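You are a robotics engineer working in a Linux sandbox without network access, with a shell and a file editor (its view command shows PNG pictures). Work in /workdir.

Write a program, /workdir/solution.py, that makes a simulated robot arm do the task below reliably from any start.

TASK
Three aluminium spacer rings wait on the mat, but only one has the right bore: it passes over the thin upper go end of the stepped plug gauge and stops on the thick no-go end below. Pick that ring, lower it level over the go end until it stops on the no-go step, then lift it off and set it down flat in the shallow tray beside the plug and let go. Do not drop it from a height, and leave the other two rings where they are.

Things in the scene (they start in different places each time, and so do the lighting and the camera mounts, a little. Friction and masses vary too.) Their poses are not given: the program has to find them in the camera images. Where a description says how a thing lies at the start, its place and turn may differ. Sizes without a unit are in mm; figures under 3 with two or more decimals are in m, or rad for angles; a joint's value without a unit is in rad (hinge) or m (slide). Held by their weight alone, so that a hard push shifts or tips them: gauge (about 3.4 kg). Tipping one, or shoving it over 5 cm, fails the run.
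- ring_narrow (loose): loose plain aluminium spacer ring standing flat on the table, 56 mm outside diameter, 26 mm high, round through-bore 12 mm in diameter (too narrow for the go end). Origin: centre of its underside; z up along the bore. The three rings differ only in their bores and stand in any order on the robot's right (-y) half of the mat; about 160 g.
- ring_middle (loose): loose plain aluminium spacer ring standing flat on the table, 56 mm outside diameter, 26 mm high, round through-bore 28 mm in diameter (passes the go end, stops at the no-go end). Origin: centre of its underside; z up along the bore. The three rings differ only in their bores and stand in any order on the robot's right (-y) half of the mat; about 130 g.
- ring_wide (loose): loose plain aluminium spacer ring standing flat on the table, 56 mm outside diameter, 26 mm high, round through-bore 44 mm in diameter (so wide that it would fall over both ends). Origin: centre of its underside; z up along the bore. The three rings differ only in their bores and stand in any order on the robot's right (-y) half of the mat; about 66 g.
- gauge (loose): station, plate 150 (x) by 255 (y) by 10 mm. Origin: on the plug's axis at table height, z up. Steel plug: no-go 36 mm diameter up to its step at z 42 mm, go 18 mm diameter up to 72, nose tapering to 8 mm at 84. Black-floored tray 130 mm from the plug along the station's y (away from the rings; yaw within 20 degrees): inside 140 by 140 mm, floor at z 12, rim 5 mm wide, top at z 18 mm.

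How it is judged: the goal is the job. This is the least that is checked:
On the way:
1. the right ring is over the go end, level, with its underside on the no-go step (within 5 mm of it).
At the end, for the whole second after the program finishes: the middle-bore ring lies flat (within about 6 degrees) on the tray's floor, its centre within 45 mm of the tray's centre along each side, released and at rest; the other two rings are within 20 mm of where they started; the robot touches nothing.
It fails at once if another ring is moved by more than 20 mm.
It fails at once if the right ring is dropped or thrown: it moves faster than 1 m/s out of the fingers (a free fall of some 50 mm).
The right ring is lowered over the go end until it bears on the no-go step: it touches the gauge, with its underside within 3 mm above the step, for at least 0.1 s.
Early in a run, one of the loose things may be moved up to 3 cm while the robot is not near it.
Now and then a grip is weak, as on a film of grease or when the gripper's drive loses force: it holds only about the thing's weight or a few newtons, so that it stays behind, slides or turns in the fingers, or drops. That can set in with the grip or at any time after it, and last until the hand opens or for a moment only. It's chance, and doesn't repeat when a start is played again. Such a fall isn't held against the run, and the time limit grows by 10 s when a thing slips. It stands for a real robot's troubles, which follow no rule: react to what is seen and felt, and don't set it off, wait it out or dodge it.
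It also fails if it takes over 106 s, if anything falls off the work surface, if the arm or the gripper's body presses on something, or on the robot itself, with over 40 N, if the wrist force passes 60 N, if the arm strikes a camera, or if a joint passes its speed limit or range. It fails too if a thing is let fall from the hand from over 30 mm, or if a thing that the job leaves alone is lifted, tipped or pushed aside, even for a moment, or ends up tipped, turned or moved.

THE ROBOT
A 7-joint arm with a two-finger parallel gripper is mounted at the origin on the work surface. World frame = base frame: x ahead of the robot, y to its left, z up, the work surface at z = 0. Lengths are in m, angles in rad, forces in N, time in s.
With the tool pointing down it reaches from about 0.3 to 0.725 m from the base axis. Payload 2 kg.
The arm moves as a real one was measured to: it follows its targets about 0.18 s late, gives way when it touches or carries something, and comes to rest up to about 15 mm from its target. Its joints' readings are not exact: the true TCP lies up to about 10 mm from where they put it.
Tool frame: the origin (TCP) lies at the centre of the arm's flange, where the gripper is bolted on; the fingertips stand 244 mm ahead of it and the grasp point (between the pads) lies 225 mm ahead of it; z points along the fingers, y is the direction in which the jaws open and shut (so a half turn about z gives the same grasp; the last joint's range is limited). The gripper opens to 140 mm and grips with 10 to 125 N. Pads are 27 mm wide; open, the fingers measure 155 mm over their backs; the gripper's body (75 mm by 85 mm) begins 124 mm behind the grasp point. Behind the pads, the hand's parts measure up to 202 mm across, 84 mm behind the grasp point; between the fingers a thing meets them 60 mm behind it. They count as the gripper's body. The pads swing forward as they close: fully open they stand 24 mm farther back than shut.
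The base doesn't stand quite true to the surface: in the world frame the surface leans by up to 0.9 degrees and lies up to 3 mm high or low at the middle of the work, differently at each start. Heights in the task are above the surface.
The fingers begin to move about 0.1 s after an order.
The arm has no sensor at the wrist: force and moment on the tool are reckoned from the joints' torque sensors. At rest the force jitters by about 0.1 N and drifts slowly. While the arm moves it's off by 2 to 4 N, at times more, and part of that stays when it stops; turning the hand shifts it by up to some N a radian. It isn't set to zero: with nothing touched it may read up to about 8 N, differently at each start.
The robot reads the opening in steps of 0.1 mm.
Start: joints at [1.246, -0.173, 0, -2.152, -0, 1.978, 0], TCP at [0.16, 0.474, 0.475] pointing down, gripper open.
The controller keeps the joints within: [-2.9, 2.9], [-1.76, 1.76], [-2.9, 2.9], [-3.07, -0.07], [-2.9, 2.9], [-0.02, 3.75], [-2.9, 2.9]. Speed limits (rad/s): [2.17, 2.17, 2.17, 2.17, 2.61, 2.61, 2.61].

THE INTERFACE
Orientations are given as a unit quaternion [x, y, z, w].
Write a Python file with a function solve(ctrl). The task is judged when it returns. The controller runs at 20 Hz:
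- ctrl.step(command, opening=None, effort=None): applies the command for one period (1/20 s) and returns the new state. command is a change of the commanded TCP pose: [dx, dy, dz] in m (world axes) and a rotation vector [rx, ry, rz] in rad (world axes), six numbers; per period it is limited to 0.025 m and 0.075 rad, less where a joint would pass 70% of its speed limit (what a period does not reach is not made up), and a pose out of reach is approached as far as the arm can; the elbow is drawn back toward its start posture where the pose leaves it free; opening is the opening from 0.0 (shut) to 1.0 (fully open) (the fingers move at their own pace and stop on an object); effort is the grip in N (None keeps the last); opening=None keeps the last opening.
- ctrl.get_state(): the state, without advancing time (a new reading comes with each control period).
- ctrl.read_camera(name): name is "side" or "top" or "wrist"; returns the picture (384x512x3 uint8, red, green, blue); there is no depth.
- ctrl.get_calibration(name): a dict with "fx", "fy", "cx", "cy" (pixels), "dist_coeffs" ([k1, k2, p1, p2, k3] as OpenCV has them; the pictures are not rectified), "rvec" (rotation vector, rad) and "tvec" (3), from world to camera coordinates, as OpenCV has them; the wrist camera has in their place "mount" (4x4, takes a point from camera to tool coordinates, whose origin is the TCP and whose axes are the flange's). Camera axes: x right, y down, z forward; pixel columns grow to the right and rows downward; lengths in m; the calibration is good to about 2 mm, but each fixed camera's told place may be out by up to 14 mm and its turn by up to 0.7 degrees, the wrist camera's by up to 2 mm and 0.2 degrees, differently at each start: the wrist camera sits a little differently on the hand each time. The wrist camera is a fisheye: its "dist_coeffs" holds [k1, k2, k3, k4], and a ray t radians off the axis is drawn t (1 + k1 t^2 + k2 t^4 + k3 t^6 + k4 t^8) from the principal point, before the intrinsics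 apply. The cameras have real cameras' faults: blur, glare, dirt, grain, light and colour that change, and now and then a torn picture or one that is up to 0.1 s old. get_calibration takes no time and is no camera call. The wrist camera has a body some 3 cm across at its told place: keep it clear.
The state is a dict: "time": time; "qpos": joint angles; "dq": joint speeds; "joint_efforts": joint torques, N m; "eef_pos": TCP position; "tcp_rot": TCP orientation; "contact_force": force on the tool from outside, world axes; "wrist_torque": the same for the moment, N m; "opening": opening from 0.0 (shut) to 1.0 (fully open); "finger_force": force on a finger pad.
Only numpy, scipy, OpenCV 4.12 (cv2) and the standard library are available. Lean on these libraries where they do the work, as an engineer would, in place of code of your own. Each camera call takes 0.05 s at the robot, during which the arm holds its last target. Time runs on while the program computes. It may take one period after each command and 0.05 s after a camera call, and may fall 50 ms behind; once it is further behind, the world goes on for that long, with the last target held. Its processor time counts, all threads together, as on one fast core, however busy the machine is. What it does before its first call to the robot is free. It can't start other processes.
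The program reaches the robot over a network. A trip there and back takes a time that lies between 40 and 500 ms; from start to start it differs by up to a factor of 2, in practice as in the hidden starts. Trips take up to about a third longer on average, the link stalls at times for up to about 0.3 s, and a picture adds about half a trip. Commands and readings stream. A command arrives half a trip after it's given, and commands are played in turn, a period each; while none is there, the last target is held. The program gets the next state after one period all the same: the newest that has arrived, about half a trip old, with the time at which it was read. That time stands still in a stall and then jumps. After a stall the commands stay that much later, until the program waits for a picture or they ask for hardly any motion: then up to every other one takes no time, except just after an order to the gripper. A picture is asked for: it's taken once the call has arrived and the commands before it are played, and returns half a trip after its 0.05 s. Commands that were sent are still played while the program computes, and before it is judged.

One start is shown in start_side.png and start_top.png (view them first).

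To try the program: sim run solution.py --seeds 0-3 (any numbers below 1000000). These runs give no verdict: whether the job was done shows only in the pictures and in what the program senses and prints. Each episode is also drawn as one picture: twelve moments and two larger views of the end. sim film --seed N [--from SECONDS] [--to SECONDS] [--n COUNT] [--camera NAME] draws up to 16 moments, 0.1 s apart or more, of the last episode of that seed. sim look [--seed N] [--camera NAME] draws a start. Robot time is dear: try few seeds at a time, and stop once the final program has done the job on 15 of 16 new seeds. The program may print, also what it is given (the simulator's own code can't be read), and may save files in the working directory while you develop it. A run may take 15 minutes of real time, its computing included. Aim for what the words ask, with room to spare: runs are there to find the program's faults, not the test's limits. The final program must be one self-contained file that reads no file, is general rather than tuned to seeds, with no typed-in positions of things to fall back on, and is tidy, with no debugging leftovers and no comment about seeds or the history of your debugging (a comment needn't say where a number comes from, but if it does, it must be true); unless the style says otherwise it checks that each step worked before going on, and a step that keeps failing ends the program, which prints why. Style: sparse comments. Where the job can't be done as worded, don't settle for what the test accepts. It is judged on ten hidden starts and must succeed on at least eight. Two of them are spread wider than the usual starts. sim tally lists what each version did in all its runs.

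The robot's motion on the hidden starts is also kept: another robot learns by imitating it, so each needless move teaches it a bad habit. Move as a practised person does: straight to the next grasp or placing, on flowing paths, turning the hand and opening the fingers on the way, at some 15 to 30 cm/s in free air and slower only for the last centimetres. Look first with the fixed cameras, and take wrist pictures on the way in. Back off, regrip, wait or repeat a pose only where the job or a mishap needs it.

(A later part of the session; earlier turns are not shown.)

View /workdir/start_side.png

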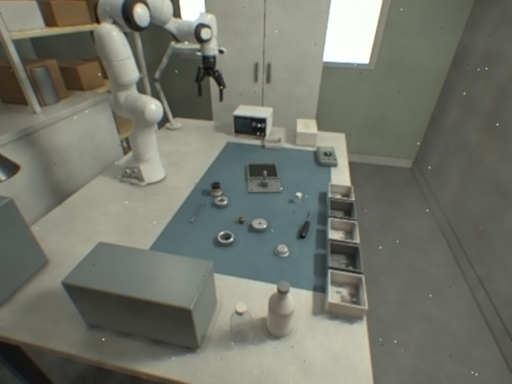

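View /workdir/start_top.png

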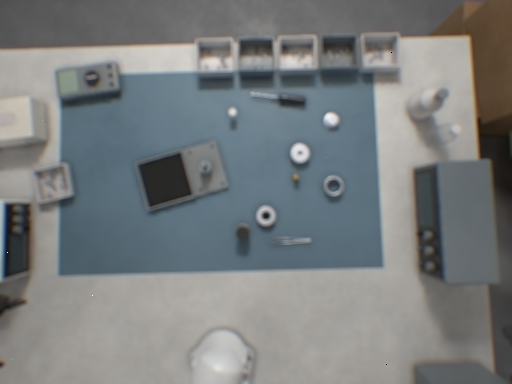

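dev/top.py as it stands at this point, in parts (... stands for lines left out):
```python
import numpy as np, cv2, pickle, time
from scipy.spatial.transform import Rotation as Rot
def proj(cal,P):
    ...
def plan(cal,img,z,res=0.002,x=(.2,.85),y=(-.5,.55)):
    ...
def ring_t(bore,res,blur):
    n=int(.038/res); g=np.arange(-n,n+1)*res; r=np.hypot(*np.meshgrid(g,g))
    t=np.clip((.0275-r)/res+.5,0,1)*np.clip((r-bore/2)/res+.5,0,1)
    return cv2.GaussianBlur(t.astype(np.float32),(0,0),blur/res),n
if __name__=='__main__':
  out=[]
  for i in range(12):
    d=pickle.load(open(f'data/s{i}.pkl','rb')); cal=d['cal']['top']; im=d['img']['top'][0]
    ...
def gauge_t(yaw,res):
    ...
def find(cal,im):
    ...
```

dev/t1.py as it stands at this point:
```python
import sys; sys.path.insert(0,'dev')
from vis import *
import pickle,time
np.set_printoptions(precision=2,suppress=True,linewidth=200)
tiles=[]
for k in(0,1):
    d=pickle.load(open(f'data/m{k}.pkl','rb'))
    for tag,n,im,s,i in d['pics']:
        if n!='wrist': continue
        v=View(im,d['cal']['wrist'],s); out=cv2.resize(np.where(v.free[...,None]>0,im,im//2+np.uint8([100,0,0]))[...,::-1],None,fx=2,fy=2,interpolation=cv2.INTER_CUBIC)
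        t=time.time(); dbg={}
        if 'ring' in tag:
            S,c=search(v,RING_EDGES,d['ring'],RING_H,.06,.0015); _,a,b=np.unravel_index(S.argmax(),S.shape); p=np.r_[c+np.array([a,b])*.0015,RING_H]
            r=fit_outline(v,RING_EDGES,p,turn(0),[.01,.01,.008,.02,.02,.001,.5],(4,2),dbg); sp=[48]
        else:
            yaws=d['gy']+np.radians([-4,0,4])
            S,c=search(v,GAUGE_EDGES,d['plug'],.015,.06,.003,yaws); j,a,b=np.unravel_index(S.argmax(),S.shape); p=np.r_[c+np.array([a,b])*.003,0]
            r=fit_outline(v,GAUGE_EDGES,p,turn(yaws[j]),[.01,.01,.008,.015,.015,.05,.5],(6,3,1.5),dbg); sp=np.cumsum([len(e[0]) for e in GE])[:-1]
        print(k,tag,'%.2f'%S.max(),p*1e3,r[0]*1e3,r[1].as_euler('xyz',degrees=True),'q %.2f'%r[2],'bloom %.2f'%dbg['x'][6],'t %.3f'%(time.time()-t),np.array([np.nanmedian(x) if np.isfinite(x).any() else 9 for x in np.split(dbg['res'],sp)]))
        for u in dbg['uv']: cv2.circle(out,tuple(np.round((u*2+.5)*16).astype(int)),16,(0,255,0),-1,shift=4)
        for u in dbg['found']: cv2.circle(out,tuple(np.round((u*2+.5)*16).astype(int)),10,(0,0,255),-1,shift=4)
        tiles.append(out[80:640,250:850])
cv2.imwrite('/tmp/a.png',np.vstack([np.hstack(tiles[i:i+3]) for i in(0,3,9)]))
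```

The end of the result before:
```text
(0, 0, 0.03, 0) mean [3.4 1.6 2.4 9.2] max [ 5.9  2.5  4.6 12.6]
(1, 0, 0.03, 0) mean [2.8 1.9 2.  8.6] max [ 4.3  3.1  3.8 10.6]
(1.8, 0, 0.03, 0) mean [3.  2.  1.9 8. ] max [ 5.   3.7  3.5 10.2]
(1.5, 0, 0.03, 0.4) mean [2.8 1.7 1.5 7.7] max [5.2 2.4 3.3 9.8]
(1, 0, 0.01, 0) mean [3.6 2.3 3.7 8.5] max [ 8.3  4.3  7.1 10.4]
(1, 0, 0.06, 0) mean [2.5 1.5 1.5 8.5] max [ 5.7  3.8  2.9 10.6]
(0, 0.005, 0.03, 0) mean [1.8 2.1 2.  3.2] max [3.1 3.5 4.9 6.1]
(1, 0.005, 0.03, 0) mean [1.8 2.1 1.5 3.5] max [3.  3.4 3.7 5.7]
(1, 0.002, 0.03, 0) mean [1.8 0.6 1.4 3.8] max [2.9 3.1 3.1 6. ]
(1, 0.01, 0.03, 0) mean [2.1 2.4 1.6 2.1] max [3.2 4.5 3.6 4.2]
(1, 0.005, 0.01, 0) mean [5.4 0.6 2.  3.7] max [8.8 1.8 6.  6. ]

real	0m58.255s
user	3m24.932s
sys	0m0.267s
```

```bash
cd /workdir; cat > solution.py <<'E'
"""Try the middle-bore ring on the stepped plug gauge, then set it down in the tray."""
from collections import deque, namedtuple

import cv2
import numpy as np
from scipy.optimize import least_squares
from scipy.spatial.transform import Rotation

cv2.setNumThreads(1)

# Parts
RING_R, RING_H, BORE_R, WRONG_BORE_R = 0.028, 0.026, 0.014, (0.006, 0.022)
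PLATE_Z, FLOOR_Z, RIM_Z, STEP_Z, NOSE_Z = 0.010, 0.012, 0.018, 0.042, 0.084
PLATE_HALF, PLATE_Y0, PLATE_Y1, NO_GO_R = 0.075, -0.050, 0.205, 0.018
TRAY_Y, TRAY_HALF = 0.130, 0.070

# Hand
STROKE, TIP = 0.140, 0.241
GAP_OPEN, GAP_SHUT, GRIP_FORCE, GRIP_DEPTH = 0.078, 0.040, 30.0, 0.020
FLIP = Rotation.from_euler("x", np.pi)

# Motion; heights are those of the fingertips above the surface
DT, FAST, MEDIUM, SLOW, TURN_RATE = 0.05, 0.27, 0.15, 0.06, 1.0
RING_HOVER, PLUG_HOVER, ARC_TOP, PRESS = 0.100, 0.116, 0.165, 0.007
UP = np.array([0.0, 0.0, 1.0])

# Arm model for the friction feed-forward; links are (a, d, sin alpha)
LINKS = ((0, 0.333, 0), (0, 0, -1), (0, 0.316, 1), (0.0825, 0, 1), (-0.0825, 0.384, -1), (0, 0, 1), (0.088, 0.107, 1))
TOOL_STIFFNESS = np.diag([750.0, 750, 750, 15, 15, 15])
JOINT_STIFFNESS = np.diag([40.0, 30, 50, 25, 35, 25, 10])
JOINT_FRICTION = np.array([0.5, 1.8, 0.3, 1.4, 0.8, 0.4, 0.4])
ELBOW_RETURN = 0.033

Frame = namedtuple("Frame", "pos rot")


class Mishap(Exception):
    """A step went wrong, and the job can go on from a new grasp."""


class Failure(Exception):
    """The job cannot be finished."""


def to_world(frame, points):
    return frame.pos + frame.rot.apply(points)


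def to_local(frame, points):
    return frame.rot.inv().apply(points - frame.pos)


def turn(yaw, lean=(0.0, 0.0)):
    return Rotation.from_rotvec([*lean, 0.0]) * Rotation.from_rotvec([0.0, 0.0, yaw])


def yaw_of(rot):
    return rot.as_euler("ZYX")[0]


def lean_of(rot):
    """Level rotation vector that takes the vertical to rot's z axis."""
    axis = rot.apply(UP)
    return np.array([-axis[1], axis[0]]) / np.sinc(np.arccos(min(axis[2], 1.0)) / np.pi)


def hand_frame(state):
    """Frame between the fingertips, with z back toward the flange."""
    rot = Rotation.from_quat(state["tcp_rot"]) * FLIP
    return Frame(state["eef_pos"] - TIP * rot.apply(UP), rot)


# ---------------------------------------------------------------- vision

class View:
    """A picture and the pose of the camera that took it."""

    def __init__(self, image, calib, state):
        self.image = image
        self.K = np.array([[calib["fx"], 0, calib["cx"]], [0, calib["fy"], calib["cy"]], [0, 0, 1]])
        self.dist = np.asarray(calib["dist_coeffs"], float)
        self.hand = hand_frame(state)
        self.free = np.ones(image.shape[:2], np.uint8)
        if "mount" in calib:
            mount, tool = np.asarray(calib["mount"]), Rotation.from_quat(state["tcp_rot"])
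            self.lens = cv2.fisheye
            self.R = (tool.as_matrix() @ mount[:3, :3]).T
            self.eye = state["eef_pos"] + tool.apply(mount[:3, 3])
            self.hide_hand(state["opening"] * STROKE / 2)
        else:
            self.lens = cv2
            self.R = Rotation.from_rotvec(calib["rvec"]).as_matrix()
            self.eye = -self.R.T @ np.asarray(calib["tvec"])

    def project(self, points):
        local = ((points - self.eye) @ self.R.T).reshape(-1, 1, 3)
        return self.lens.projectPoints(local, np.zeros(3), np.zeros(3), self.K, self.dist)[0].reshape(-1, 2)

    def hide(self, points):
        cv2.fillConvexPoly(self.free, cv2.convexHull(np.round(self.project(points)).astype(np.int32)), 0)

    def hide_hand(self, half_gap):
        """Mask pads, links and body, each given by two sections (half depth, inner y, outer y, z)."""
        g = half_gap
        parts = (((0.015, g - 0.001, g + 0.009, -0.002), (0.015, g - 0.001, g + 0.011, 0.066)),
                 ((0.016, g - 0.002, g + 0.036, 0.060), (0.016, g - 0.002, g + 0.036, 0.075)),
                 ((0.017, g - 0.006, g + 0.036, 0.075), (0.020, 0.004, 0.085, 0.160)),
                 ((0.000, 0.000, 0.090, 0.138), (0.040, 0.000, 0.090, 0.200)))
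        for side in (-1, 1):
            for part in parts:
                self.hide(to_world(self.hand, [(x, side * y, z) for depth, y0, y1, z in part
                                               for x in (-depth, depth) for y in (y0, y1)]))

    def plan(self, centre, half, res):
        """Resample onto the level plane through centre: rows run along x, columns along y."""
        n = np.round(np.broadcast_to(half, 2) / res).astype(int)
        corner = centre[:2] - n * res
        focal = (self.eye[2] - centre[2]) / res
        row, col = (self.eye[:2] - corner) / res
        maps = self.lens.initUndistortRectifyMap(
            self.K, self.dist, np.array([[0, 1, 0], [1, 0, 0], [0, 0, -1]]) @ self.R.T,
            np.array([[focal, 0, col], [0, focal, row], [0, 0, 1]]), (2 * n[1] + 1, 2 * n[0] + 1), cv2.CV_32FC1)
        picture = cv2.remap(self.image, *maps, cv2.INTER_LINEAR, borderMode=cv2.BORDER_REPLICATE)
        return picture.astype(np.float32), cv2.remap(self.free, *maps, cv2.INTER_NEAREST), corner


def grid(n, res):
    return np.moveaxis(np.mgrid[-n:n + 1, -n:n + 1], 0, -1) * res


def peak(scores):
    index = np.unravel_index(scores.argmax(), scores.shape)
    return scores[index], np.array(index)


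def circle(radius, count, sense=1, z=0.0):
    angle = np.linspace(0, 2 * np.pi, count, endpoint=False)
    out = np.c_[np.cos(angle), np.sin(angle), np.zeros(count)]
    return radius * out + z * UP, sense * out


def border(corners, z, sense=1):
    """Points along a counter-clockwise polyline, with their outward normals."""
    points, normals = [], []
    for a, b in zip(np.array(corners), np.array(corners[1:])):
        length = np.linalg.norm(b - a)
        for u in np.arange(0.008, length - 0.005, 0.006) / length:
            points.append([*(a + u * (b - a)), z])
            normals.append([(b - a)[1] / length, (a - b)[0] / length, 0])
    return np.array(points), sense * np.array(normals)


def gauge_outline():
    w, h, rim_y = PLATE_HALF, TRAY_HALF, TRAY_Y - PLATE_HALF
    tray = [(-h, TRAY_Y - h), (h, TRAY_Y - h), (h, TRAY_Y + h), (-h, TRAY_Y + h), (-h, TRAY_Y - h)]
    return outline(border(tray, RIM_Z, -1),
                   border([(-w, rim_y), (-w, PLATE_Y0), (w, PLATE_Y0), (w, rim_y)], PLATE_Z),
                   border([(w, rim_y), (w, PLATE_Y1), (-w, PLATE_Y1), (-w, rim_y)], RIM_Z))


def outline(*edges):
    return tuple(np.vstack(column) for column in zip(*edges))


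# Edge points, with normals from the brighter to the darker side. A ring's frame is on its top face.
RING_OUTLINE = outline(circle(RING_R, 48), circle(BORE_R, 32, -1))
RING_HULL = np.vstack([circle(RING_R + 0.003, 24, z=z)[0] for z in (0.0, -RING_H)])
GAUGE_OUTLINE = gauge_outline()


def spot_ring(view, centre, half):
    """Coarse pose of the middle-bore ring in the top picture, or None."""
    res, n = 0.002, 19
    plan, _, corner = view.plan(np.array([*centre, RING_H]), half, res)
    red = cv2.GaussianBlur(plan[..., 0], (0, 0), 1.0)
    r = np.linalg.norm(grid(n, res), axis=2)
    scores = []
    for bore in (BORE_R, *WRONG_BORE_R):
        face = np.clip(np.minimum(RING_R - r, r - bore) / res + 0.4, 0, 1).astype(np.float32)
        scores.append(cv2.matchTemplate(red, cv2.GaussianBlur(face, (0, 0), 2.0), cv2.TM_CCOEFF_NORMED))
    rivals = cv2.dilate(np.maximum(scores[1], scores[2]), np.ones((7, 7), np.uint8))
    score, index = peak(scores[0] * (scores[0] > rivals))
    return Frame(np.r_[corner + (index + n) * res, RING_H], turn(0)) if score > 0.65 else None


def spot_gauge(view, centre, half):
    """Coarse pose of the gauge from its black tray in the top picture, or None."""
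    res, n = 0.004, 24
    plan, _, corner = view.plan(np.array([*centre, FLOOR_Z]), half, res)
    grey, yaws, scores = plan.mean(2), np.radians(np.arange(-36, 37, 3)), []
    for yaw in yaws:
        rim = abs(grid(n, res) @ turn(yaw).as_matrix()[:2, :2]).max(2) > TRAY_HALF - 0.001
        scores.append(cv2.matchTemplate(grey, cv2.GaussianBlur(rim.astype(np.float32), (0, 0), 1.0),
                                        cv2.TM_CCOEFF_NORMED))
    score, index = peak(np.array(scores))
    rot = turn(yaws[index[0]])
    return Frame(np.r_[corner + (index[1:] + n) * res, 0] - rot.apply([0, TRAY_Y, 0]), rot) if score > 0.7 else None


def match_outline(view, edges, centre, half, res, yaws=(0.0,), count=1):
    """Level poses near centre at which the outline best agrees with the picture's gradients."""
    lift = edges[0][:, 2].mean() * UP
    n = int(np.linalg.norm(edges[0], axis=1).max() / res) + 2
    plan, free, corner = view.plan(centre + lift, half + n * res, res)
    slope = np.dstack(np.gradient(cv2.GaussianBlur(plan[..., 0], (0, 0), 1.0)))
    size = np.linalg.norm(slope, axis=2, keepdims=True)
    slope *= free[..., None] / (size + 2 * np.median(size) + 0.5)
    scores = []
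    for yaw in yaws:
        points, normals = (turn(yaw).apply(e)[:, :2] for e in edges)
        stencil = np.zeros((2 * n + 1, 2 * n + 1, 2), np.float32)
        np.add.at(stencil, tuple(np.round(points / res).astype(int).T + n), -normals)
        scores.append(cv2.matchTemplate(slope, stencil, cv2.TM_CCORR))
    scores = np.array(scores)
    for _ in range(count):
        _, (k, row, col) = peak(scores)
        yield Frame(np.r_[corner + np.add((row, col), n) * res, centre[2]], turn(yaws[k]))
        scores[:, max(row - 8, 0):row + 9, max(col - 8, 0):col + 9] = -np.inf


def fit_outline(view, edges, guess, slack, reaches):
    """Refine a pose on the picture's edges. Returns it, with the points in sight and those that fit.

    slack is the expected error of x, y, z and of the turns about them; reaches are search widths in pixels.
    """
    points, normals = edges
    red = cv2.GaussianBlur(view.image[..., 0].astype(np.float32), (0, 0), 0.7)
    slack, x = np.r_[slack, 0.5], np.zeros(7)  # the last unknown is the bloom of bright faces, in pixels

    def frame(x):
        return Frame(guess.pos + x[:3], Rotation.from_rotvec(x[3:6]) * guess.rot)

    def pixels(x, local):
        return view.project(to_world(frame(x), local))

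    def misses(x):
        return np.sum((pixels(x, points) - found) * out, 1) + x[6]

    def cost(x):
        m = misses(x)[good] / max(0.4, reach / 5)
        return np.r_[np.sign(m) * np.sqrt(np.log1p(m * m)), x / slack]

    for reach in reaches:
        at = pixels(x, points)
        along = pixels(x, points + 1e-3 * np.cross(UP, normals)) - at
        along /= np.linalg.norm(along, axis=1, keepdims=True)
        out = along[:, ::-1] * [-1, 1]
        steps = np.arange(-reach - 0.5, reach + 0.6, 0.25)
        probes = at[:, None] + steps[:, None] * out[:, None]
        profile = np.mean([cv2.remap(red, np.float32(probes + k * along[:, None]), None, cv2.INTER_CUBIC)
                           for k in (-1, 0, 1)], axis=0)
        fall = profile[:, :-4] - profile[:, 4:]
        best = fall.argmax(1)
        found = at + steps[best + 2, None] * out
        seen = cv2.remap(view.free, np.float32(probes), None, cv2.INTER_NEAREST).all(1)
        good = seen & (fall.max(1) > 1.5) & (best > 0) & (best < fall.shape[1] - 1)
        x = least_squares(cost, x, x_scale=slack, max_nfev=8, ftol=1e-3).x
    return frame(x), seen, good & (abs(misses(x)) < 0.7)


def fit_ring(view, guess, lean_slack):
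    """Ring pose and the share of fitting points on the worse of its two circles."""
    ring, seen, fits = fit_outline(view, RING_OUTLINE, guess, [0.01, 0.01, 0.01, lean_slack, lean_slack, 0.001],
                                   (4, 2, 1.5))
    outer = np.linalg.norm(RING_OUTLINE[0], axis=1) > (RING_R + BORE_R) / 2
    return ring, min(fits[part].sum() / max(seen[part].sum(), part.sum() / 2) for part in (outer, ~outer))


def find_ring(view, places):
    """Pose of the middle-bore ring in a wrist picture, or None; places are (centre, half width) to search."""
    for centre, half in places:
        for guess in match_outline(view, RING_OUTLINE, centre, half, 0.002, count=1 + int(half / 0.05)):
            ring, share = fit_ring(view, guess, 0.01)
            if share < 0.85:
                ring, share = max((ring, share), fit_ring(view, guess, 0.25), key=lambda fit: fit[1])
            if share > 0.6:
                return ring
    return None


def find_gauge(view, near):
    """Pose of the gauge in a wrist picture, or None."""
    yaws = yaw_of(near.rot) + np.radians([-8, -4, 0, 4, 8])
    for guess in match_outline(view, GAUGE_OUTLINE, near.pos, 0.065, 0.003, yaws, count=2):
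        gauge, seen, fits = fit_outline(view, GAUGE_OUTLINE, guess, [0.01, 0.01, 0.008, 0.012, 0.012, 0.05],
                                        (5, 2.5, 1.5))
        if fits.sum() > max(0.7 * seen.sum(), 70):
            return gauge
    return None


def obstacles(view, ring, gauge, n, res):
    """Plan of what stands in the fingers' way round the ring."""
    centre = ring.pos - 0.004 * UP
    plan, free, _ = view.plan(centre, n * res, res)
    offsets = grid(n, res)
    x, y, _ = to_local(gauge, np.c_[centre[:2] + offsets.reshape(-1, 2), np.zeros(free.size)]).T.reshape(3, *free.shape)
    plate = (abs(x) < PLATE_HALF + 0.003) & (y > PLATE_Y0 - 0.003) & (y < PLATE_Y1 + 0.003)
    rim = abs(np.maximum(abs(x), abs(y - TRAY_Y)) - TRAY_HALF - 0.0025) < 0.004
    height = np.select([np.hypot(x, y) < NO_GO_R, rim, plate], [STEP_Z, RIM_Z, PLATE_Z], 0.0)

    judged = (free > 0) & ~plate & (np.linalg.norm(offsets, axis=2) > RING_R + 0.007)
    plan = cv2.GaussianBlur(plan, (0, 0), 1.2)
    mat = np.where(judged[..., None], plan, np.median(plan[judged], axis=0) if judged.any() else 0)
    mat = cv2.medianBlur(mat.astype(np.uint8), 51).astype(np.float32)
    ratio = np.log((plan + 8) / (mat + 8))
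    things = (ratio[..., 0] - ratio[..., 2] > 0.13) | (ratio[..., 0] > 0.25)  # shadows are darker, but as blue
    things = cv2.morphologyEx(np.uint8(things & judged), cv2.MORPH_OPEN, np.ones((2, 2), np.uint8)) > 0
    return things & (ring.pos[2] - gauge.pos[2] < STEP_Z + RING_H / 2) | (
        gauge.pos[2] + height > ring.pos[2] - GRIP_DEPTH - 0.002) & plate


def grasp_yaw(view, ring, gauge, preferred):
    """The yaw near the preferred one that leaves the fingers room."""
    n, res = 60, 0.002
    room = cv2.distanceTransform(np.uint8(~obstacles(view, ring, gauge, n, res)), cv2.DIST_L2, 5) * res

    def footprint(ys):
        return np.array([(x, side * y) for x in (-0.014, 0, 0.014) for y in ys for side in (-1, 1)])

    def cost(yaw):
        rot = turn(yaw).as_matrix()[:2, :2]
        pads, links = footprint((0.034, 0.041, 0.048)) @ rot.T, footprint((0.058, 0.068, 0.080)) @ rot.T
        pad_room, link_room = (room[tuple(np.round(p / res).astype(int).T + n)].min() for p in (pads, links))
        plug_room = np.linalg.norm(ring.pos[:2] + links - gauge.pos[:2], axis=1).min()
        return ((max(0.018 - pad_room, 0) / 0.006) ** 2 + max(0.008 - link_room, 0) / 0.012
                + (max(0.030 - plug_room, 0) / 0.008) ** 2 + abs(yaw - preferred))

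    yaws = preferred + np.radians(np.arange(-90, 91, 5))
    return min(yaws[(yaws > -2.3) & (yaws < 1.6)], key=cost)


# ---------------------------------------------------------------- motion

def jacobian(q):
    T, axes, origins = np.eye(4), [], []
    for (a, d, sa), angle in zip(LINKS, q):
        ca, c, s = 1 - abs(sa), np.cos(angle), np.sin(angle)
        T = T @ [[c, -s, 0, a], [s * ca, c * ca, -sa, -sa * d], [s * sa, c * sa, ca, ca * d], [0, 0, 0, 1]]
        axes.append(T[:3, 2])
        origins.append(T[:3, 3])
    return np.vstack([np.cross(axes, T[:3, 3] - origins).T, np.transpose(axes)])


def flange_of(pose):
    rot = turn(pose[3], pose[4:])
    return Frame(pose[:3] + TIP * rot.apply(UP), rot)


def twist(a, b):
    return np.r_[b.pos - a.pos, (b.rot * a.rot.inv()).as_rotvec()]


def raised(pose, height):
    return pose + np.r_[0, 0, height, 0, 0, 0]


def at_height(pose, z):
    return raised(pose, z - pose[2])


def arc(start, end, top, speed):
    """Waypoints on a Bezier curve that bends up toward top at whichever ends lie below it."""
    a, b = (at_height(p, top) if p[2] < top else (2 * p + q) / 3 for p, q in ((start, end), (end, start)))
    return [((1 - u) ** 3 * start + 3 * u * (1 - u) * ((1 - u) * a + u * b) + u ** 3 * end, speed)
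            for u in np.linspace(0, 1, 17)[1:]]


class Arm:
    """Streams smooth paths. A pose is (x, y, z, yaw, lean about x, lean about y) of the fingertips."""

    def __init__(self, ctrl):
        self.ctrl = ctrl
        self.calib = {name: ctrl.get_calibration(name) for name in ("top", "wrist")}
        self.state = ctrl.get_state()
        self.pose = np.r_[self.hand.pos, yaw_of(self.hand.rot), 0, 0]
        self.sent = flange_of(self.pose)
        self.trim, self.sliding = np.zeros(3), np.zeros(7)
        self.trail = deque([self.pose[:3]], maxlen=18)
        self.states = deque([self.state], maxlen=20)
        self.gap_order = STROKE

    @property
    def hand(self):
        return hand_frame(self.state)

    @property
    def gap(self):
        return self.state["opening"] * STROKE

    @property
    def speed(self):
        return np.linalg.norm(jacobian(self.state["qpos"])[:3] @ self.state["dq"])

    def force_gauge(self):
        """A function that gives the upward force on the hand beyond what is read now."""
        zero = np.median([s["contact_force"][2] for s in list(self.states)[-6:]])
        return lambda: self.state["contact_force"][2] - zero

    def friction_lead(self, motion):
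        """How far the target must lead for the joints to overcome their friction."""
        q = self.state["qpos"]
        J = jacobian(q)
        inverse = np.linalg.pinv(J)
        dq = inverse @ motion - ELBOW_RETURN * q[2] * (np.eye(7) - inverse @ J)[2]
        self.sliding = np.clip(self.sliding + np.clip(dq / 0.006, -0.5, 0.5), -1, 1)
        return J @ np.linalg.solve(J.T @ TOOL_STIFFNESS @ J + JOINT_STIFFNESS, JOINT_FRICTION * self.sliding)

    def step(self, pose, steer=False):
        """Send one period's command; steer trims away the sideways error from the recent path."""
        self.trail.append(pose[:3])
        if steer:
            errors = self.hand.pos - self.trail
            self.trim[:2] -= 1.2 * DT * np.clip(errors[np.linalg.norm(errors, axis=1).argmin(), :2], -0.005, 0.005)
        flange = flange_of(pose)
        lead = self.friction_lead(twist(flange_of(self.pose), flange))
        command = twist(self.sent, Frame(flange.pos + self.trim + lead[:3], Rotation.from_rotvec(lead[3:]) * flange.rot))
        for part, limit in ((command[:3], 0.022), (command[3:], 0.07)):
            part *= limit / max(np.linalg.norm(part), limit)
        self.sent = Frame(self.sent.pos + command[:3], Rotation.from_rotvec(command[3:]) * self.sent.rot)
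        self.pose = pose
        self.state = self.ctrl.step(command, opening=self.gap_order / STROKE, effort=GRIP_FORCE)
        self.states.append(self.state)

    def move(self, waypoints, until=None, steer=False):
        """Flow through (pose, speed) waypoints. Brakes and returns False as soon as until() holds."""
        poses = np.array([self.pose] + [pose for pose, _ in waypoints])
        legs = np.diff(poses, axis=0)
        spans = np.maximum(np.linalg.norm(legs[:, :3], axis=1) / [speed for _, speed in waypoints],
                           np.linalg.norm(legs[:, 3:], axis=1) / TURN_RATE)
        knots = np.r_[0, np.cumsum(spans + 1e-6)]
        window = np.hanning(11)[1:-1]
        times = np.arange(2 - len(window), np.ceil(knots[-1] / DT) + len(window)) * DT
        path = np.transpose([np.convolve(np.interp(times, knots, column), window / window.sum(), "valid")
                             for column in poses.T])
        for pose in path:
            stride = pose - self.pose
            self.step(pose, steer)
            if until and until():
                for share in (0.7, 0.4, 0.15):
                    self.step(self.pose + share * stride)
                return False
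        return True

    def wait(self, until, seconds):
        for _ in range(round(seconds / DT)):
            if until():
                return True
            self.step(self.pose)
        return until()

    def look(self, name):
        image = self.ctrl.read_camera(name)
        self.state = self.ctrl.get_state()
        return View(image, self.calib[name], self.state)

    def look_from_rest(self):
        """Wrist picture in free air; the plan goes on from where the hand really is."""
        for _ in range(4):
            self.step(self.pose)
        view = self.look("wrist")
        self.trim += self.pose[:3] - self.hand.pos
        self.pose = np.r_[self.hand.pos, self.pose[3:]]
        self.trail.clear()
        return view


# ---------------------------------------------------------------- the job

class Job:
    def __init__(self, ctrl):
        self.arm = Arm(ctrl)
        self.home = self.arm.pose
        self.ring = self.gauge = self.held = self.view = None
        self.gauged = False

    def run(self):
        self.approach(self.survey())
        for _ in range(6):
            try:
                self.pick()
                if not self.gauged:
                    self.try_on_gauge()
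                self.set_down()
            except Mishap as mishap:
                print(f"{mishap}; looking for the ring")
            self.approach(self.arm.pose[3])
            self.gauged = self.gauged or self.on_step(self.ring)
            if self.gauged and self.in_tray(self.ring):
                return
        raise Failure("the ring is not in the tray after six grasps")

    def survey(self):
        """Find ring and gauge from above; returns the yaw to arrive with."""
        for _ in range(4):
            view = self.arm.look("top")
            self.ring = spot_ring(view, (0.55, -0.20), (0.30, 0.36))
            self.gauge = spot_gauge(view, (0.54, 0.28), (0.36, 0.40))
            if self.ring and self.gauge:
                return grasp_yaw(view, self.ring, self.gauge, 0.0)
        raise Failure("the top camera does not show the " + ("gauge" if self.ring else "middle-bore ring"))

    def approach(self, yaw):
        """Come to hover over the ring with open fingers and measure it with the wrist camera."""
        arm = self.arm
        arm.gap_order = GAP_OPEN
        for attempt in range(6):
            hover = np.r_[self.ring.pos[:2], max(self.ring.pos[2] - RING_H + RING_HOVER, RING_HOVER), yaw, 0, 0]
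            if np.linalg.norm(hover[:2] - self.gauge.pos[:2]) < 0.09:
                hover[2] = self.gauge.pos[2] + PLUG_HOVER
            if np.linalg.norm(hover[:2] - arm.pose[:2]) < 0.03:
                arm.move([(hover, MEDIUM)])
            else:
                arm.move(self.climb(hover, ARC_TOP + 0.02))
            self.view = arm.look_from_rest()
            ring = find_ring(self.view, [(self.ring.pos, 0.06), (self.seat(STEP_Z) + RING_H * UP, 0.02),
                                         (np.r_[hover[:2], self.gauge.pos[2] + RING_H + 0.005], 0.22)])
            self.ring = ring or self.search(attempt)
            if ring and np.linalg.norm(ring.pos[:2] - hover[:2]) < 0.06:
                return
        raise Failure("the wrist camera does not show the ring lying within reach")

    def search(self, attempt):
        """Look for a lost ring from above, from the second time on with the arm out of the way."""
        if attempt:
            self.arm.move(self.climb(self.home, self.home[2]))
        ring = spot_ring(self.arm.look("top"), (0.55, 0.0), (0.30, 0.55))
        return ring or Frame(to_world(self.gauge, [0, TRAY_Y / 2, RING_H]), turn(0))

    def climb(self, goal, top, clear=0.075):
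        """Waypoints that rise clear of the things on the mat and then arc over to the goal."""
        start = at_height(self.arm.pose, max(self.arm.pose[2], clear))
        return [(start, MEDIUM)] + arc(start, goal, top, FAST)

    def pick(self):
        arm, ring = self.arm, self.ring
        if np.linalg.norm(ring.pos[:2]) > 0.76:
            raise Failure("the ring lies out of reach")
        lean = lean_of(ring.rot) * (np.linalg.norm(lean_of(ring.rot)) > 0.1)
        axis = turn(0, lean).apply(UP)
        depth = GRIP_DEPTH - min(0.02 * np.linalg.norm(lean), 0.006)
        grasp = np.r_[ring.pos - depth * axis, grasp_yaw(self.view, ring, self.gauge, arm.pose[3]), lean]
        near = grasp + np.r_[0.028 * axis, 0, 0, 0]
        shift = np.linalg.norm(near[:2] - arm.pose[:2]) + 0.08 * np.linalg.norm(near[3:] - arm.pose[3:])
        lined_up = at_height(near, arm.pose[2] - (0.025 if shift < 0.03 else 0.010))
        force = arm.force_gauge()
        if not arm.move([(lined_up, MEDIUM), (near, MEDIUM), (grasp, SLOW)], lambda: force() > 9, steer=True):
            raise Mishap("the fingers met something on the way down")
        for _ in range(2):
            arm.step(arm.pose, steer=True)
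        arm.gap_order = GAP_SHUT
        arm.step(arm.pose)
        self.gauge = find_gauge(self.view, self.gauge) or self.gauge
        if not arm.wait(lambda: arm.state["finger_force"] > GRIP_FORCE / 2 and abs(arm.gap - 2 * RING_R) < 0.004, 1.5):
            arm.gap_order = GAP_OPEN
            arm.wait(lambda: arm.gap > GAP_OPEN - 0.005, 1.0)
            raise Mishap("the fingers did not close firmly on the ring")
        self.held = Frame(to_local(arm.hand, ring.pos) * [1, 0, 1], turn(0))

    def slipped(self):
        return self.arm.gap < 2 * RING_R - 0.006

    def check_grip(self):
        if self.slipped():
            last_held = [s for s in self.arm.states if s["opening"] * STROKE > 2 * RING_R - 0.002] or [self.arm.state]
            self.ring = Frame(np.r_[hand_frame(last_held[-1]).pos[:2], self.gauge.pos[2] + RING_H], turn(0))
            raise Mishap("the ring slipped out of the fingers")

    def seat(self, z, y=0.0):
        return to_world(self.gauge, [0, y, z])

    def holding_pose(self, seat, yaw):
        """Hand pose that puts the held ring's underside level on seat."""
        lean = -lean_of(turn(yaw) * self.held.rot)
        return np.r_[seat - turn(yaw, lean).apply(to_world(self.held, -RING_H * UP)), yaw, lean]

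    def measure_hold(self, view):
        """Update the ring's place in the fingers and the gauge's pose; False if either is not seen."""
        ring = find_ring(view, [(to_world(view.hand, self.held.pos), 0.02)])
        if ring:
            rot = view.hand.rot.inv() * ring.rot
            self.held = Frame(to_local(view.hand, ring.pos), turn(0, lean_of(rot) * [0, abs(lean_of(rot)[1]) > 0.09]))
        view.hide(to_world(view.hand, to_world(self.held, RING_HULL)))
        gauge = find_gauge(view, self.gauge)
        self.gauge = gauge or self.gauge
        return bool(ring and gauge)

    def lower(self, waypoints, goal):
        """Lower the ring until it bears; returns how far above goal the hand stopped, or None without contact."""
        arm = self.arm
        force = arm.force_gauge()
        arm.move(waypoints + [(raised(goal, -PRESS), SLOW)], lambda: self.slipped() or force() > 7, steer=True)
        for _ in range(5):
            arm.wait(lambda: self.slipped() or arm.speed < 0.008 and force() > 3.5, 0.9)
            self.check_grip()
            if force() > 3.5:
                return arm.hand.pos[2] - goal[2]
            if arm.pose[2] > goal[2] - PRESS - 0.008:
                arm.move([(raised(arm.pose, -0.005), SLOW)])
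        return None

    def try_on_gauge(self):
        arm = self.arm
        yaw = min(arm.pose[3], yaw_of(self.gauge.rot) + 0.4)  # keeps the tray in the wrist camera's sight
        hover = at_height(self.holding_pose(self.seat(STEP_Z), yaw), self.gauge.pos[2] + PLUG_HOVER)
        arm.move(self.climb(hover, ARC_TOP), self.slipped)
        for _ in range(4):
            self.check_grip()
            view = arm.look_from_rest()
            self.check_grip()
            if not self.measure_hold(view):
                continue
            goal = self.holding_pose(self.seat(STEP_Z), yaw)
            lined_up = at_height(goal, max(arm.pose[2] - 0.010, goal[2] + NOSE_Z - STEP_Z + 0.012))
            above = self.lower([(lined_up, SLOW)], goal)
            if above is not None and abs(above) < 0.005 or self.seen_on_step():
                self.gauged = True
                return
            print("the ring did not reach the step; trying again")
            arm.move([(at_height(arm.pose, hover[2]), MEDIUM)], self.slipped)
        raise Failure("the ring could not be brought down on the gauge's step")

    def seen_on_step(self):
        view = self.arm.look("wrist")
        return self.measure_hold(view) and self.on_step(
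            Frame(to_world(view.hand, self.held.pos), view.hand.rot * self.held.rot))

    def set_down(self):
        arm = self.arm
        goal = self.holding_pose(self.seat(FLOOR_Z, TRAY_Y), arm.pose[3])
        on_plug = np.linalg.norm(arm.pose[:2] - self.gauge.pos[:2]) < 0.03
        clear = self.gauge.pos[2] + (NOSE_Z + 0.025 if on_plug else 0.075)
        path = self.climb(raised(goal, 0.060), ARC_TOP - 0.02 * on_plug, clear)
        above = self.lower(path + [(raised(goal, 0.022), MEDIUM)], goal)
        if above is None:
            raise Failure("the ring does not come to bear on the tray's floor")
        arm.gap_order = GAP_OPEN
        self.ring = Frame(to_world(arm.hand, self.held.pos), turn(0))
        arm.move([(at_height(arm.pose, arm.hand.pos[2] - 0.002), SLOW)])
        if not arm.wait(lambda: arm.gap > GAP_OPEN - 0.010, 1.5):
            raise Failure("the fingers do not open")

    def lies_at(self, ring, seat, half, height):
        x, y, z = self.gauge.rot.inv().apply(ring.pos - seat) - RING_H * UP
        return max(abs(x), abs(y)) < half and abs(z) < height and np.linalg.norm(lean_of(ring.rot)) < 0.1

    def on_step(self, ring):
        return self.lies_at(ring, self.seat(STEP_Z), 0.008, 0.005)

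    def in_tray(self, ring):
        return self.lies_at(ring, self.seat(FLOOR_Z, TRAY_Y), 0.036, 0.010)


def solve(ctrl):
    try:
        Job(ctrl).run()
        print("done: the ring stopped on the no-go step and lies in the tray")
    except Failure as failure:
        print(f"stopped: {failure}")
E
cat > dev/t2.py <<'E'
import sys; sys.path.insert(0,'.')
from solution import *
import pickle,time
np.set_printoptions(precision=2,suppress=True,linewidth=200)
def tile(v,ring,g,pref):
    y=grasp_yaw(v,ring,g,pref); o=obstacles(v,ring,g,60,.002); p=v.plan(ring.pos-.004*UP,.12,.002)[0].astype(np.uint8)[...,::-1]
    p=cv2.resize(p,None,fx=3,fy=3,interpolation=cv2.INTER_CUBIC); o=cv2.resize(np.uint8(o),None,fx=3,fy=3,interpolation=cv2.INTER_NEAREST)
    cv2.drawContours(p,cv2.findContours(o,cv2.RETR_LIST,cv2.CHAIN_APPROX_NONE)[0],-1,(0,0,255),1)
    for s in(-1,1):
        c=np.array([(-.0135,s*.039),(.0135,s*.039),(.0135,s*.047),(-.0135,s*.047)])@turn(y).as_matrix()[:2,:2].T
        cv2.polylines(p,[np.int32((c[:,::-1]/.002+60.5)*3)],True,(0,255,0),2)
    cv2.putText(p,'%d'%np.degrees(y),(5,20),0,.6,(0,255,255),2)
    return p
if __name__=='__main__':
  T=[]
  for i in range(12):
    d=pickle.load(open(f'data/s{i}.pkl','rb')); t=time.time(); v=View(d['img']['top'][0],d['cal']['top'],d['state'])
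    r=spot_ring(v,(0.55, -0.20), (0.30, 0.36)); g=spot_gauge(v,(0.54, 0.28), (0.36, 0.40)); y=grasp_yaw(v,r,g,0); print(i,r.pos,g.pos,y,time.time()-t); T.append(tile(v,r,g,0))
  W=[]
  for k in(0,1):
    d=pickle.load(open(f'data/m{k}.pkl','rb'))
    for tag,n,im,s,i in d['pics']:
        if n!='wrist': continue
        t=time.time(); v=View(im,d['cal']['wrist'],s); g0=Frame(np.r_[d['plug'],0],turn(d['gy'])); r=find_ring(v,[(np.r_[d['ring'],.026],.06)]); t1=time.time(); g=find_gauge(v,g0)
        print(k,tag,r and r.pos*1e3,g and g.pos*1e3,g and g.rot.as_euler('xyz',degrees=True),t1-t,time.time()-t1)
        if 'ring' in tag: T.append(tile(v,r,g or g0,0))
        if k==0: W.append(np.where(v.free[...,None]>0,im,im//2+np.uint8([100,0,0]))[...,::-1])
  cv2.imwrite('/tmp/a.png',np.vstack([np.hstack(T[i:i+4]) for i in range(0,16,4)]))
  cv2.imwrite('/tmp/b.png',cv2.resize(np.hstack([W[2][150:,60:460],W[5][150:,60:460]]),None,fx=2.2,fy=2.2))
E
python3 dev/t2.py
```

View /tmp/a.png

View /tmp/b.png

```text
0 [ 0.53 -0.17  0.03] [0.59 0.24 0.  ] 0.5235987755982988 0.10741281509399414
1 [ 0.45 -0.36  0.03] [0.61 0.03 0.  ] 0.0 0.06149864196777344
2 [ 0.57 -0.15  0.03] [0.53 0.16 0.  ] -0.4363323129985824 0.040289878845214844
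3 [ 0.69 -0.18  0.03] [0.57 0.01 0.  ] -0.4363323129985824 0.05595135688781738
4 [ 0.48 -0.04  0.03] [0.52 0.07 0.  ] 0.6981317007977318 0.049904823303222656
5 [ 0.55 -0.33  0.03] [0.57 0.06 0.  ] 0.0 0.06335926055908203
6 [ 0.57 -0.19  0.03] [ 0.6  -0.01  0.  ] 0.0 0.03821253776550293
7 [ 0.59 -0.3   0.03] [0.55 0.17 0.  ] 0.5235987755982988 0.039423465728759766
8 [ 0.51 -0.22  0.03] [0.4  0.16 0.  ] -0.2617993877991494 0.040084123611450195
9 [ 0.65 -0.13  0.03] [ 0.63 -0.    0.  ] -0.4363323129985824 0.041257619857788086
10 [ 0.57 -0.04  0.03] [0.62 0.11 0.  ] 0.0 0.041963815689086914
11 [ 0.46 -0.33  0.03] [0.54 0.1  0.  ] 0.0 0.04360318183898926
0 over gauge [ 450.14 -380.45   27.85] [609.29  16.31   5.52] [  0.25  -0.57 -19.43] 0.025455474853515625 0.06859612464904785
0 ring 130 [ 458.46 -358.79   26.57] [605.4   21.25  -4.67] [  0.15   0.09 -18.85] 0.019404888153076172 0.07697534561157227
0 ring 70 [ 459.22 -356.86   28.25] [603.95  20.24  -1.47] [ -0.2    0.09 -18.85] 0.022594928741455078 0.07600140571594238
0 plug a None [607.64  14.46   3.85] [  0.19  -0.38 -19.38] 0.05698418617248535 0.07882022857666016
0 plug b None [608.61  14.61   6.31] [  0.15  -0.33 -19.34] 0.03072190284729004 0.07527828216552734
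0 plug c [ 460.78 -371.58   27.23] [609.74  16.48   6.33] [  0.14  -0.68 -19.27] 0.021539926528930664 0.07453227043151855
1 over gauge [493.41 -48.66  28.74] [542.36  60.42   2.7 ] [ -0.04  -0.15 -16.8 ] 0.023809194564819336 0.07867860794067383
1 ring 130 [483.19 -30.05  26.  ] [540.55  63.27  -1.05] [ -0.36  -0.07 -16.36] 0.020663738250732422 0.07331013679504395
1 ring 70 [483.15 -27.3   26.81] [539.64  65.55   1.25] [ -0.57   0.04 -16.31] 0.02228546142578125 0.07237672805786133
1 plug a [482.52 -30.99  27.56] [540.37  62.36   0.39] [ -0.49  -0.12 -16.69] 0.020999431610107422 0.07337141036987305
1 plug b None [541.42  62.37   2.67] [ -0.53  -0.51 -16.76] 0.09827327728271484 0.07354617118835449
1 plug c [484.23 -30.55  28.55] [541.68  63.12   2.3 ] [ -0.41  -0.49 -16.53] 0.020145177841186523 0.07150483131408691
```

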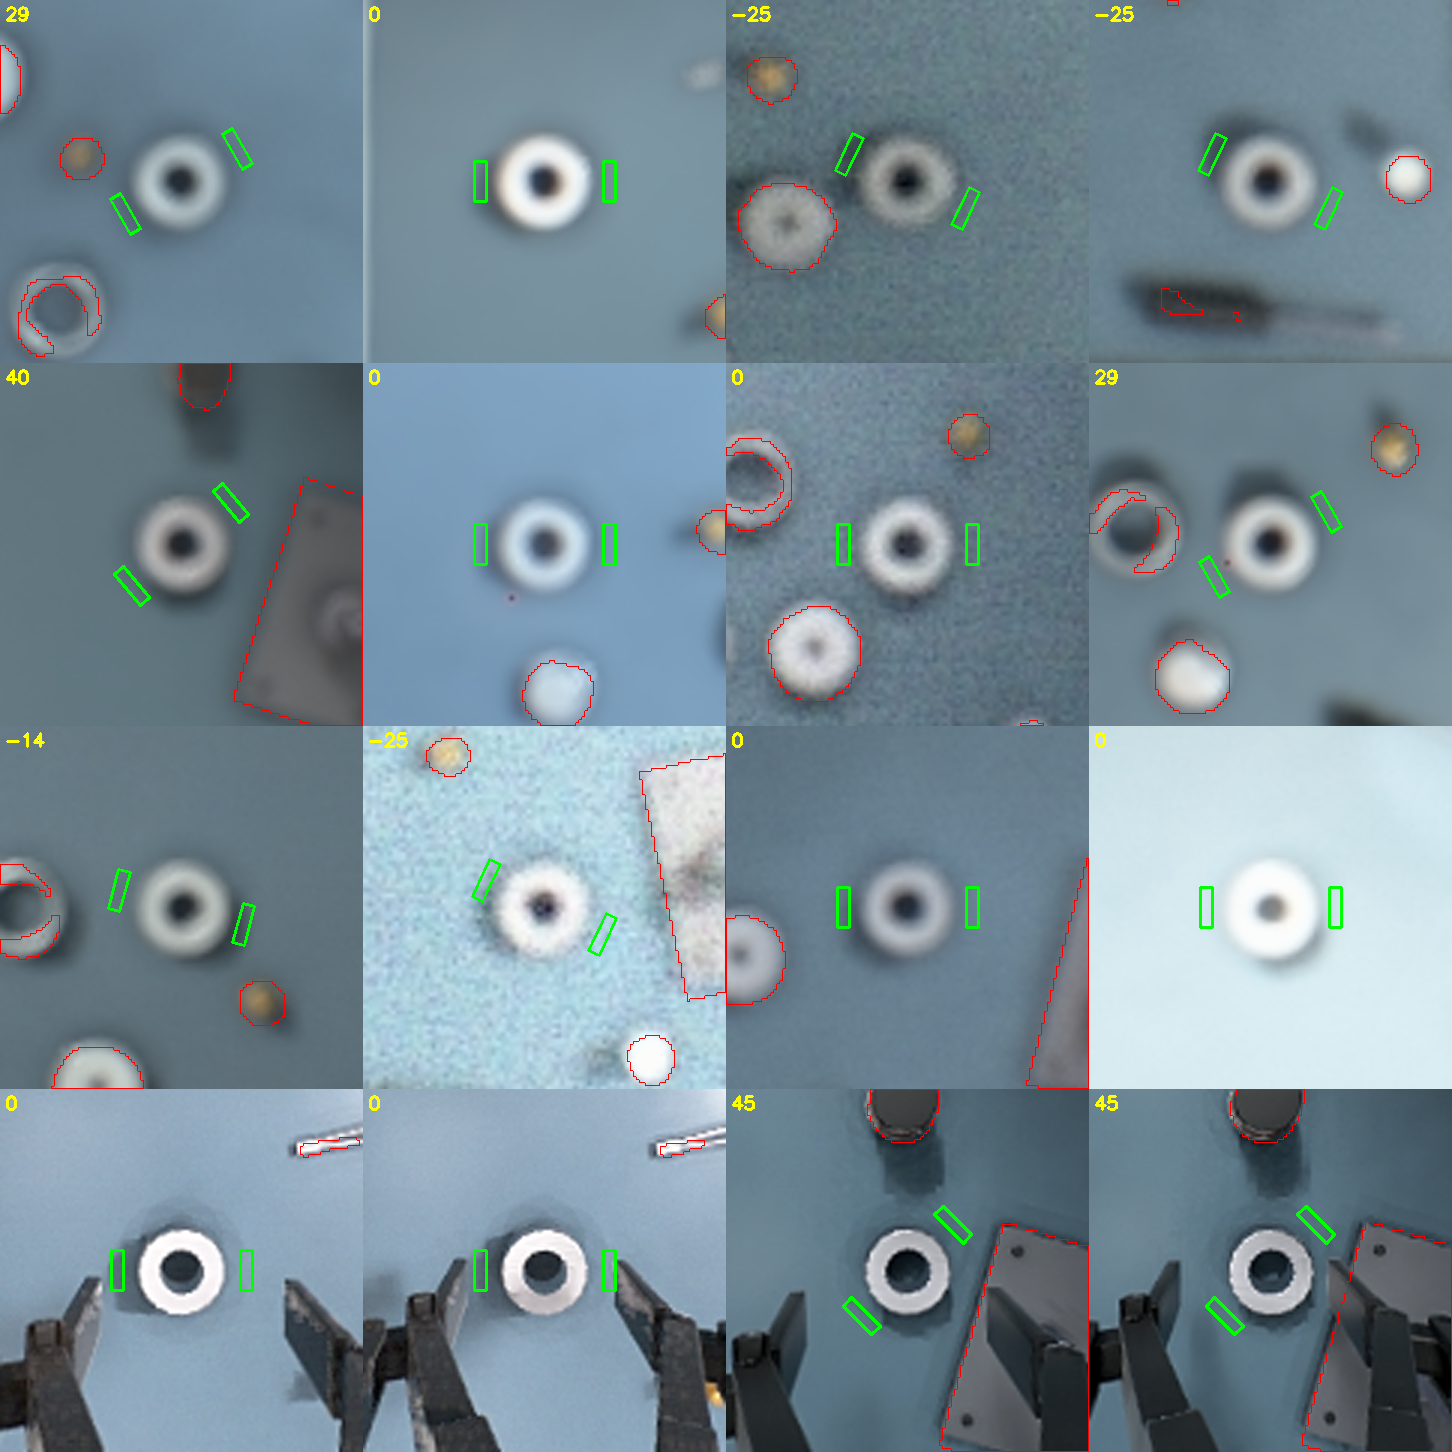

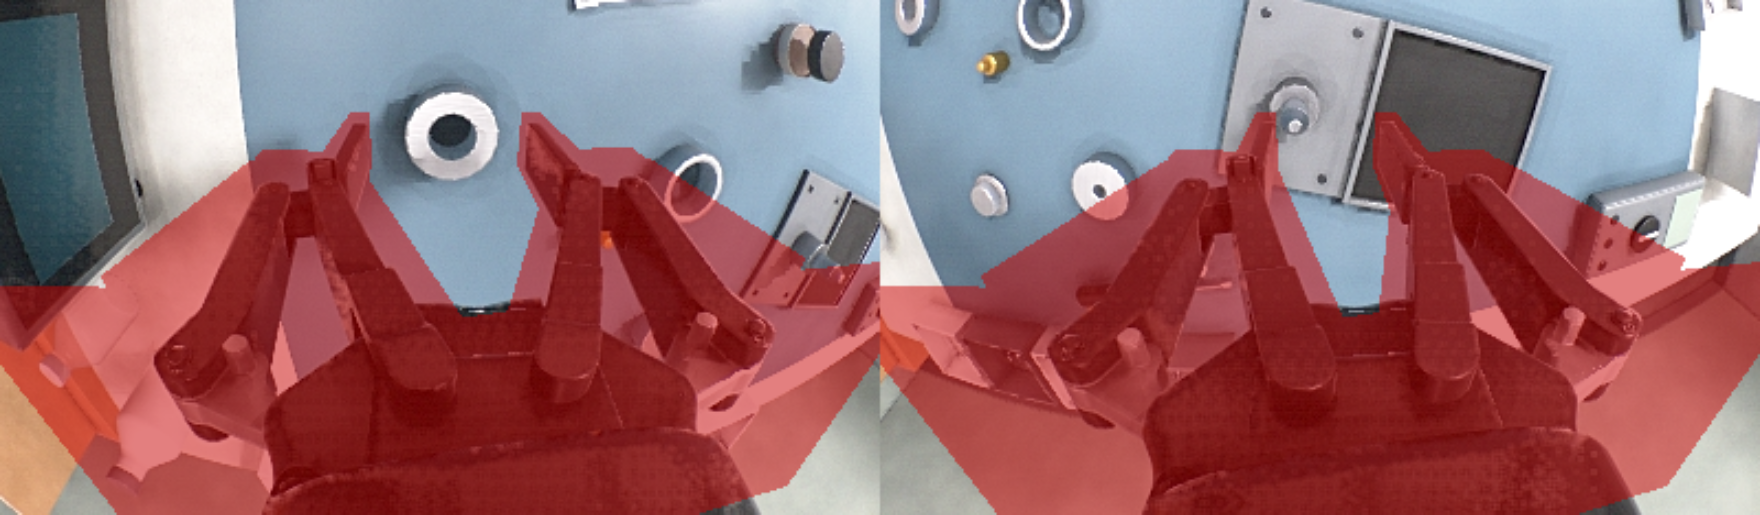

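```bash
cd /workdir; cat > dev/rec_tail.py <<'E'

import pickle, time as _time
class _Rec:
    def __init__(s,c): s.c=c; s.log=[]; s.pics=[]; s.ev=[]; s.job=None; s.force_open=0
    def get_state(s): return s.c.get_state()
    def get_calibration(s,n): return s.c.get_calibration(n)
    def read_camera(s,n):
        im=s.c.read_camera(n); j=s.job
        s.pics.append(dict(name=n,im=im,state=s.c.get_state(),i=len(s.log),ring=_f(j.ring),gauge=_f(j.gauge),held=_f(j.held),phase=s.ev[-1][0] if s.ev else '')); return im
    def step(s,cmd,opening=None,effort=None):
        a=s.job.arm
        if INJECT: opening=INJECT(s,opening)
        st=s.c.step(cmd,opening=opening,effort=effort)
        s.log.append(dict(sent=_f(a.sent),pose=a.pose.copy(),trim=a.trim.copy(),s=st,open=opening,phase=s.ev[-1][0])); return st
def _f(f): return f and (f.pos.copy(),f.rot.as_quat())
def solve(ctrl):
    np.set_printoptions(precision=1,suppress=True)
    r=_Rec(ctrl); job=Job(r); r.job=job
    def wrap(name):
        f=getattr(job,name)
        def g(*a,**k):
            r.ev.append((name,len(r.log),job.arm.state['time']))
            out=f(*a,**k)
            if name=='lower':
                print('  lower %.1f s ->'%job.arm.state['time'],out and round(out*1e3,1),'xy err',(job.arm.hand.pos[:2]-a[1][:2])*1e3)
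                r.ev.append(('lowered',len(r.log),job.arm.state['time']))
                if EXTRA: r.read_camera('wrist')
            if name=='measure_hold': print('  hold',out,job.held.pos*1e3,np.degrees(lean_of(job.held.rot)),'gauge',job.gauge.pos*1e3,'hand',job.arm.hand.pos*1e3)
            if name=='approach': print('  ring %.1f s'%job.arm.state['time'],job.ring.pos*1e3,np.degrees(lean_of(job.ring.rot)),'in gauge',to_local(job.gauge,job.ring.pos)*1e3,'hand',job.arm.hand.pos*1e3,'yaw %.0f'%np.degrees(job.arm.pose[3]))
            if name=='pick': print('  picked',job.held.pos*1e3,'yaw %.0f'%np.degrees(job.arm.pose[3]))
            return out
        setattr(job,name,g)
    for n in('survey','approach','pick','try_on_gauge','set_down','lower','measure_hold','search'): wrap(n)
    try: job.run(); print('done')
    except Failure as e: print('STOPPED',e)
    finally: pickle.dump(dict(cal=job.arm.calib,log=r.log,pics=r.pics,ev=r.ev),open('data/new_%d.pkl'%_time.time_ns(),'wb'))
E
cat > dev/go.sh <<'E'
#!/bin/bash
# usage: go.sh tag extra inject_file seeds...
cd /workdir; tag=$1; extra=$2; inj=$3; shift 3
for s in "$@"; do
 ( { cat solution.py; echo "EXTRA=$extra"; if [ "$inj" = - ]; then echo INJECT=None; else cat $inj; fi; sed "s#data/new_%d.pkl'%_time.time_ns()#data/${tag}_$s.pkl'#" dev/rec_tail.py; } > dev/run_$s.py
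 sim run dev/run_$s.py --seeds $s > /tmp/out_$s.txt 2>&1; rm dev/run_$s.py ); cat /tmp/out_$s.txt | grep -v '^1 run\|printed:'
done
E
chmod +x dev/go.sh; time dev/go.sh a 1 - 0 4
```

```text
seed 0: ran (30.31 s, 0.72 s of it while the program computed)
  peaks (forces smoothed over 0.04 s; joint_speed as a share of its limit): {'wrist_N': 21.22, 'joint_speed': 0.4}
      ring 4.6 s [ 460.1 -358.2   27.2] [-0.2  0. ] in gauge [  -3.8 -417.9   27.2] hand [ 452.1 -363.4   94.6] yaw 0
      picked [-0.4  0.  15.3] yaw 0
    the ring slipped out of the fingers; looking for the ring
      ring 8.8 s [ 459.6 -353.    27.2] [-0.2  0.1] in gauge [ -18.7 -402.6   32.8] hand [ 459.1 -357.1   99.8] yaw 0
      picked [-0.   0.  15.4] yaw 0
      hold True [ 0.2  1.1 16.7] [-0.  0.] gauge [618.3  31.4 -16.6] hand [602.5  27.2 106.8]
      lower 14.9 s -> 64.2 xy err [ 1.5 -1.6]
      hold True [ 0.9  1.1 14.5] [-0.  0.] gauge [608.4  16.8  -7.3] hand [623.   28.7  98.7]
    the ring did not reach the step; trying again
      hold True [-0.3  0.9 17.8] [-0.  0.] gauge [608.6  16.1  -6.9] hand [617.2  29.8 113. ]
      lower 18.9 s -> 13.7 xy err [1.4 1.1]
      hold True [-0.1  1.1 17.8] [-0.  0.] gauge [614.   34.9 -11.5] hand [610.   16.5  56.8]
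    the ring did not reach the step; trying again
      hold True [ 0.3  1.1 16.4] [-0.  0.] gauge [615.6  37.3 -21.9] hand [606.   14.8 111.9]
      lower 22.5 s -> 69.3 xy err [ 5.  -0.8]
      hold True [ 0.8  1.  15. ] [-0.  0.] gauge [607.4  15.5 -20.2] hand [623.7  35.3  98.6]
    the ring did not reach the step; trying again
      hold True [-0.2  0.9 17.9] [-0.  0.] gauge [608.1  15.1 -19.6] hand [616.1  35.7 104.2]
      lower 26.8 s -> 26.4 xy err [2.1 2.3]
      hold True [-0.1  1.1 17.9] [-0.  0.] gauge [607.7  18.5 -25.6] hand [609.6  16.3  56.6]
    the ring did not reach the step; trying again
    STOPPED the ring could not be brought down on the gauge's step
seed 0 drawn, picture: /workdir/pics/film_15_0.png
seed 4: ran (23.37 s, 0.06 s of it while the program computed)
  peaks (forces smoothed over 0.04 s; joint_speed as a share of its limit): {'wrist_N': 5.42, 'joint_speed': 0.5}
      ring 3.9 s [494.  -43.1  28.7] [-0.1 -0.2] in gauge [   7.3 -119.    28.7] hand [475.3 -35.3  93.5] yaw 40
      picked [-3.5  0.  15.7] yaw 40
      hold True [-6.1  0.2 17. ] [-0.  0.] gauge [543.   63.4   3.9] hand [526.3  73.1 114.3]
      lower 13.1 s -> -0.9 xy err [ 1.8 -0.7]
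      lower 21.4 s -> None xy err [ 1.4 -3. ]
    STOPPED the ring does not come to bear on the tray's floor
seed 4 drawn, picture: /workdir/pics/film_16_4.png

real	1m45.427s
user	0m0.076s
sys	0m0.038s
```

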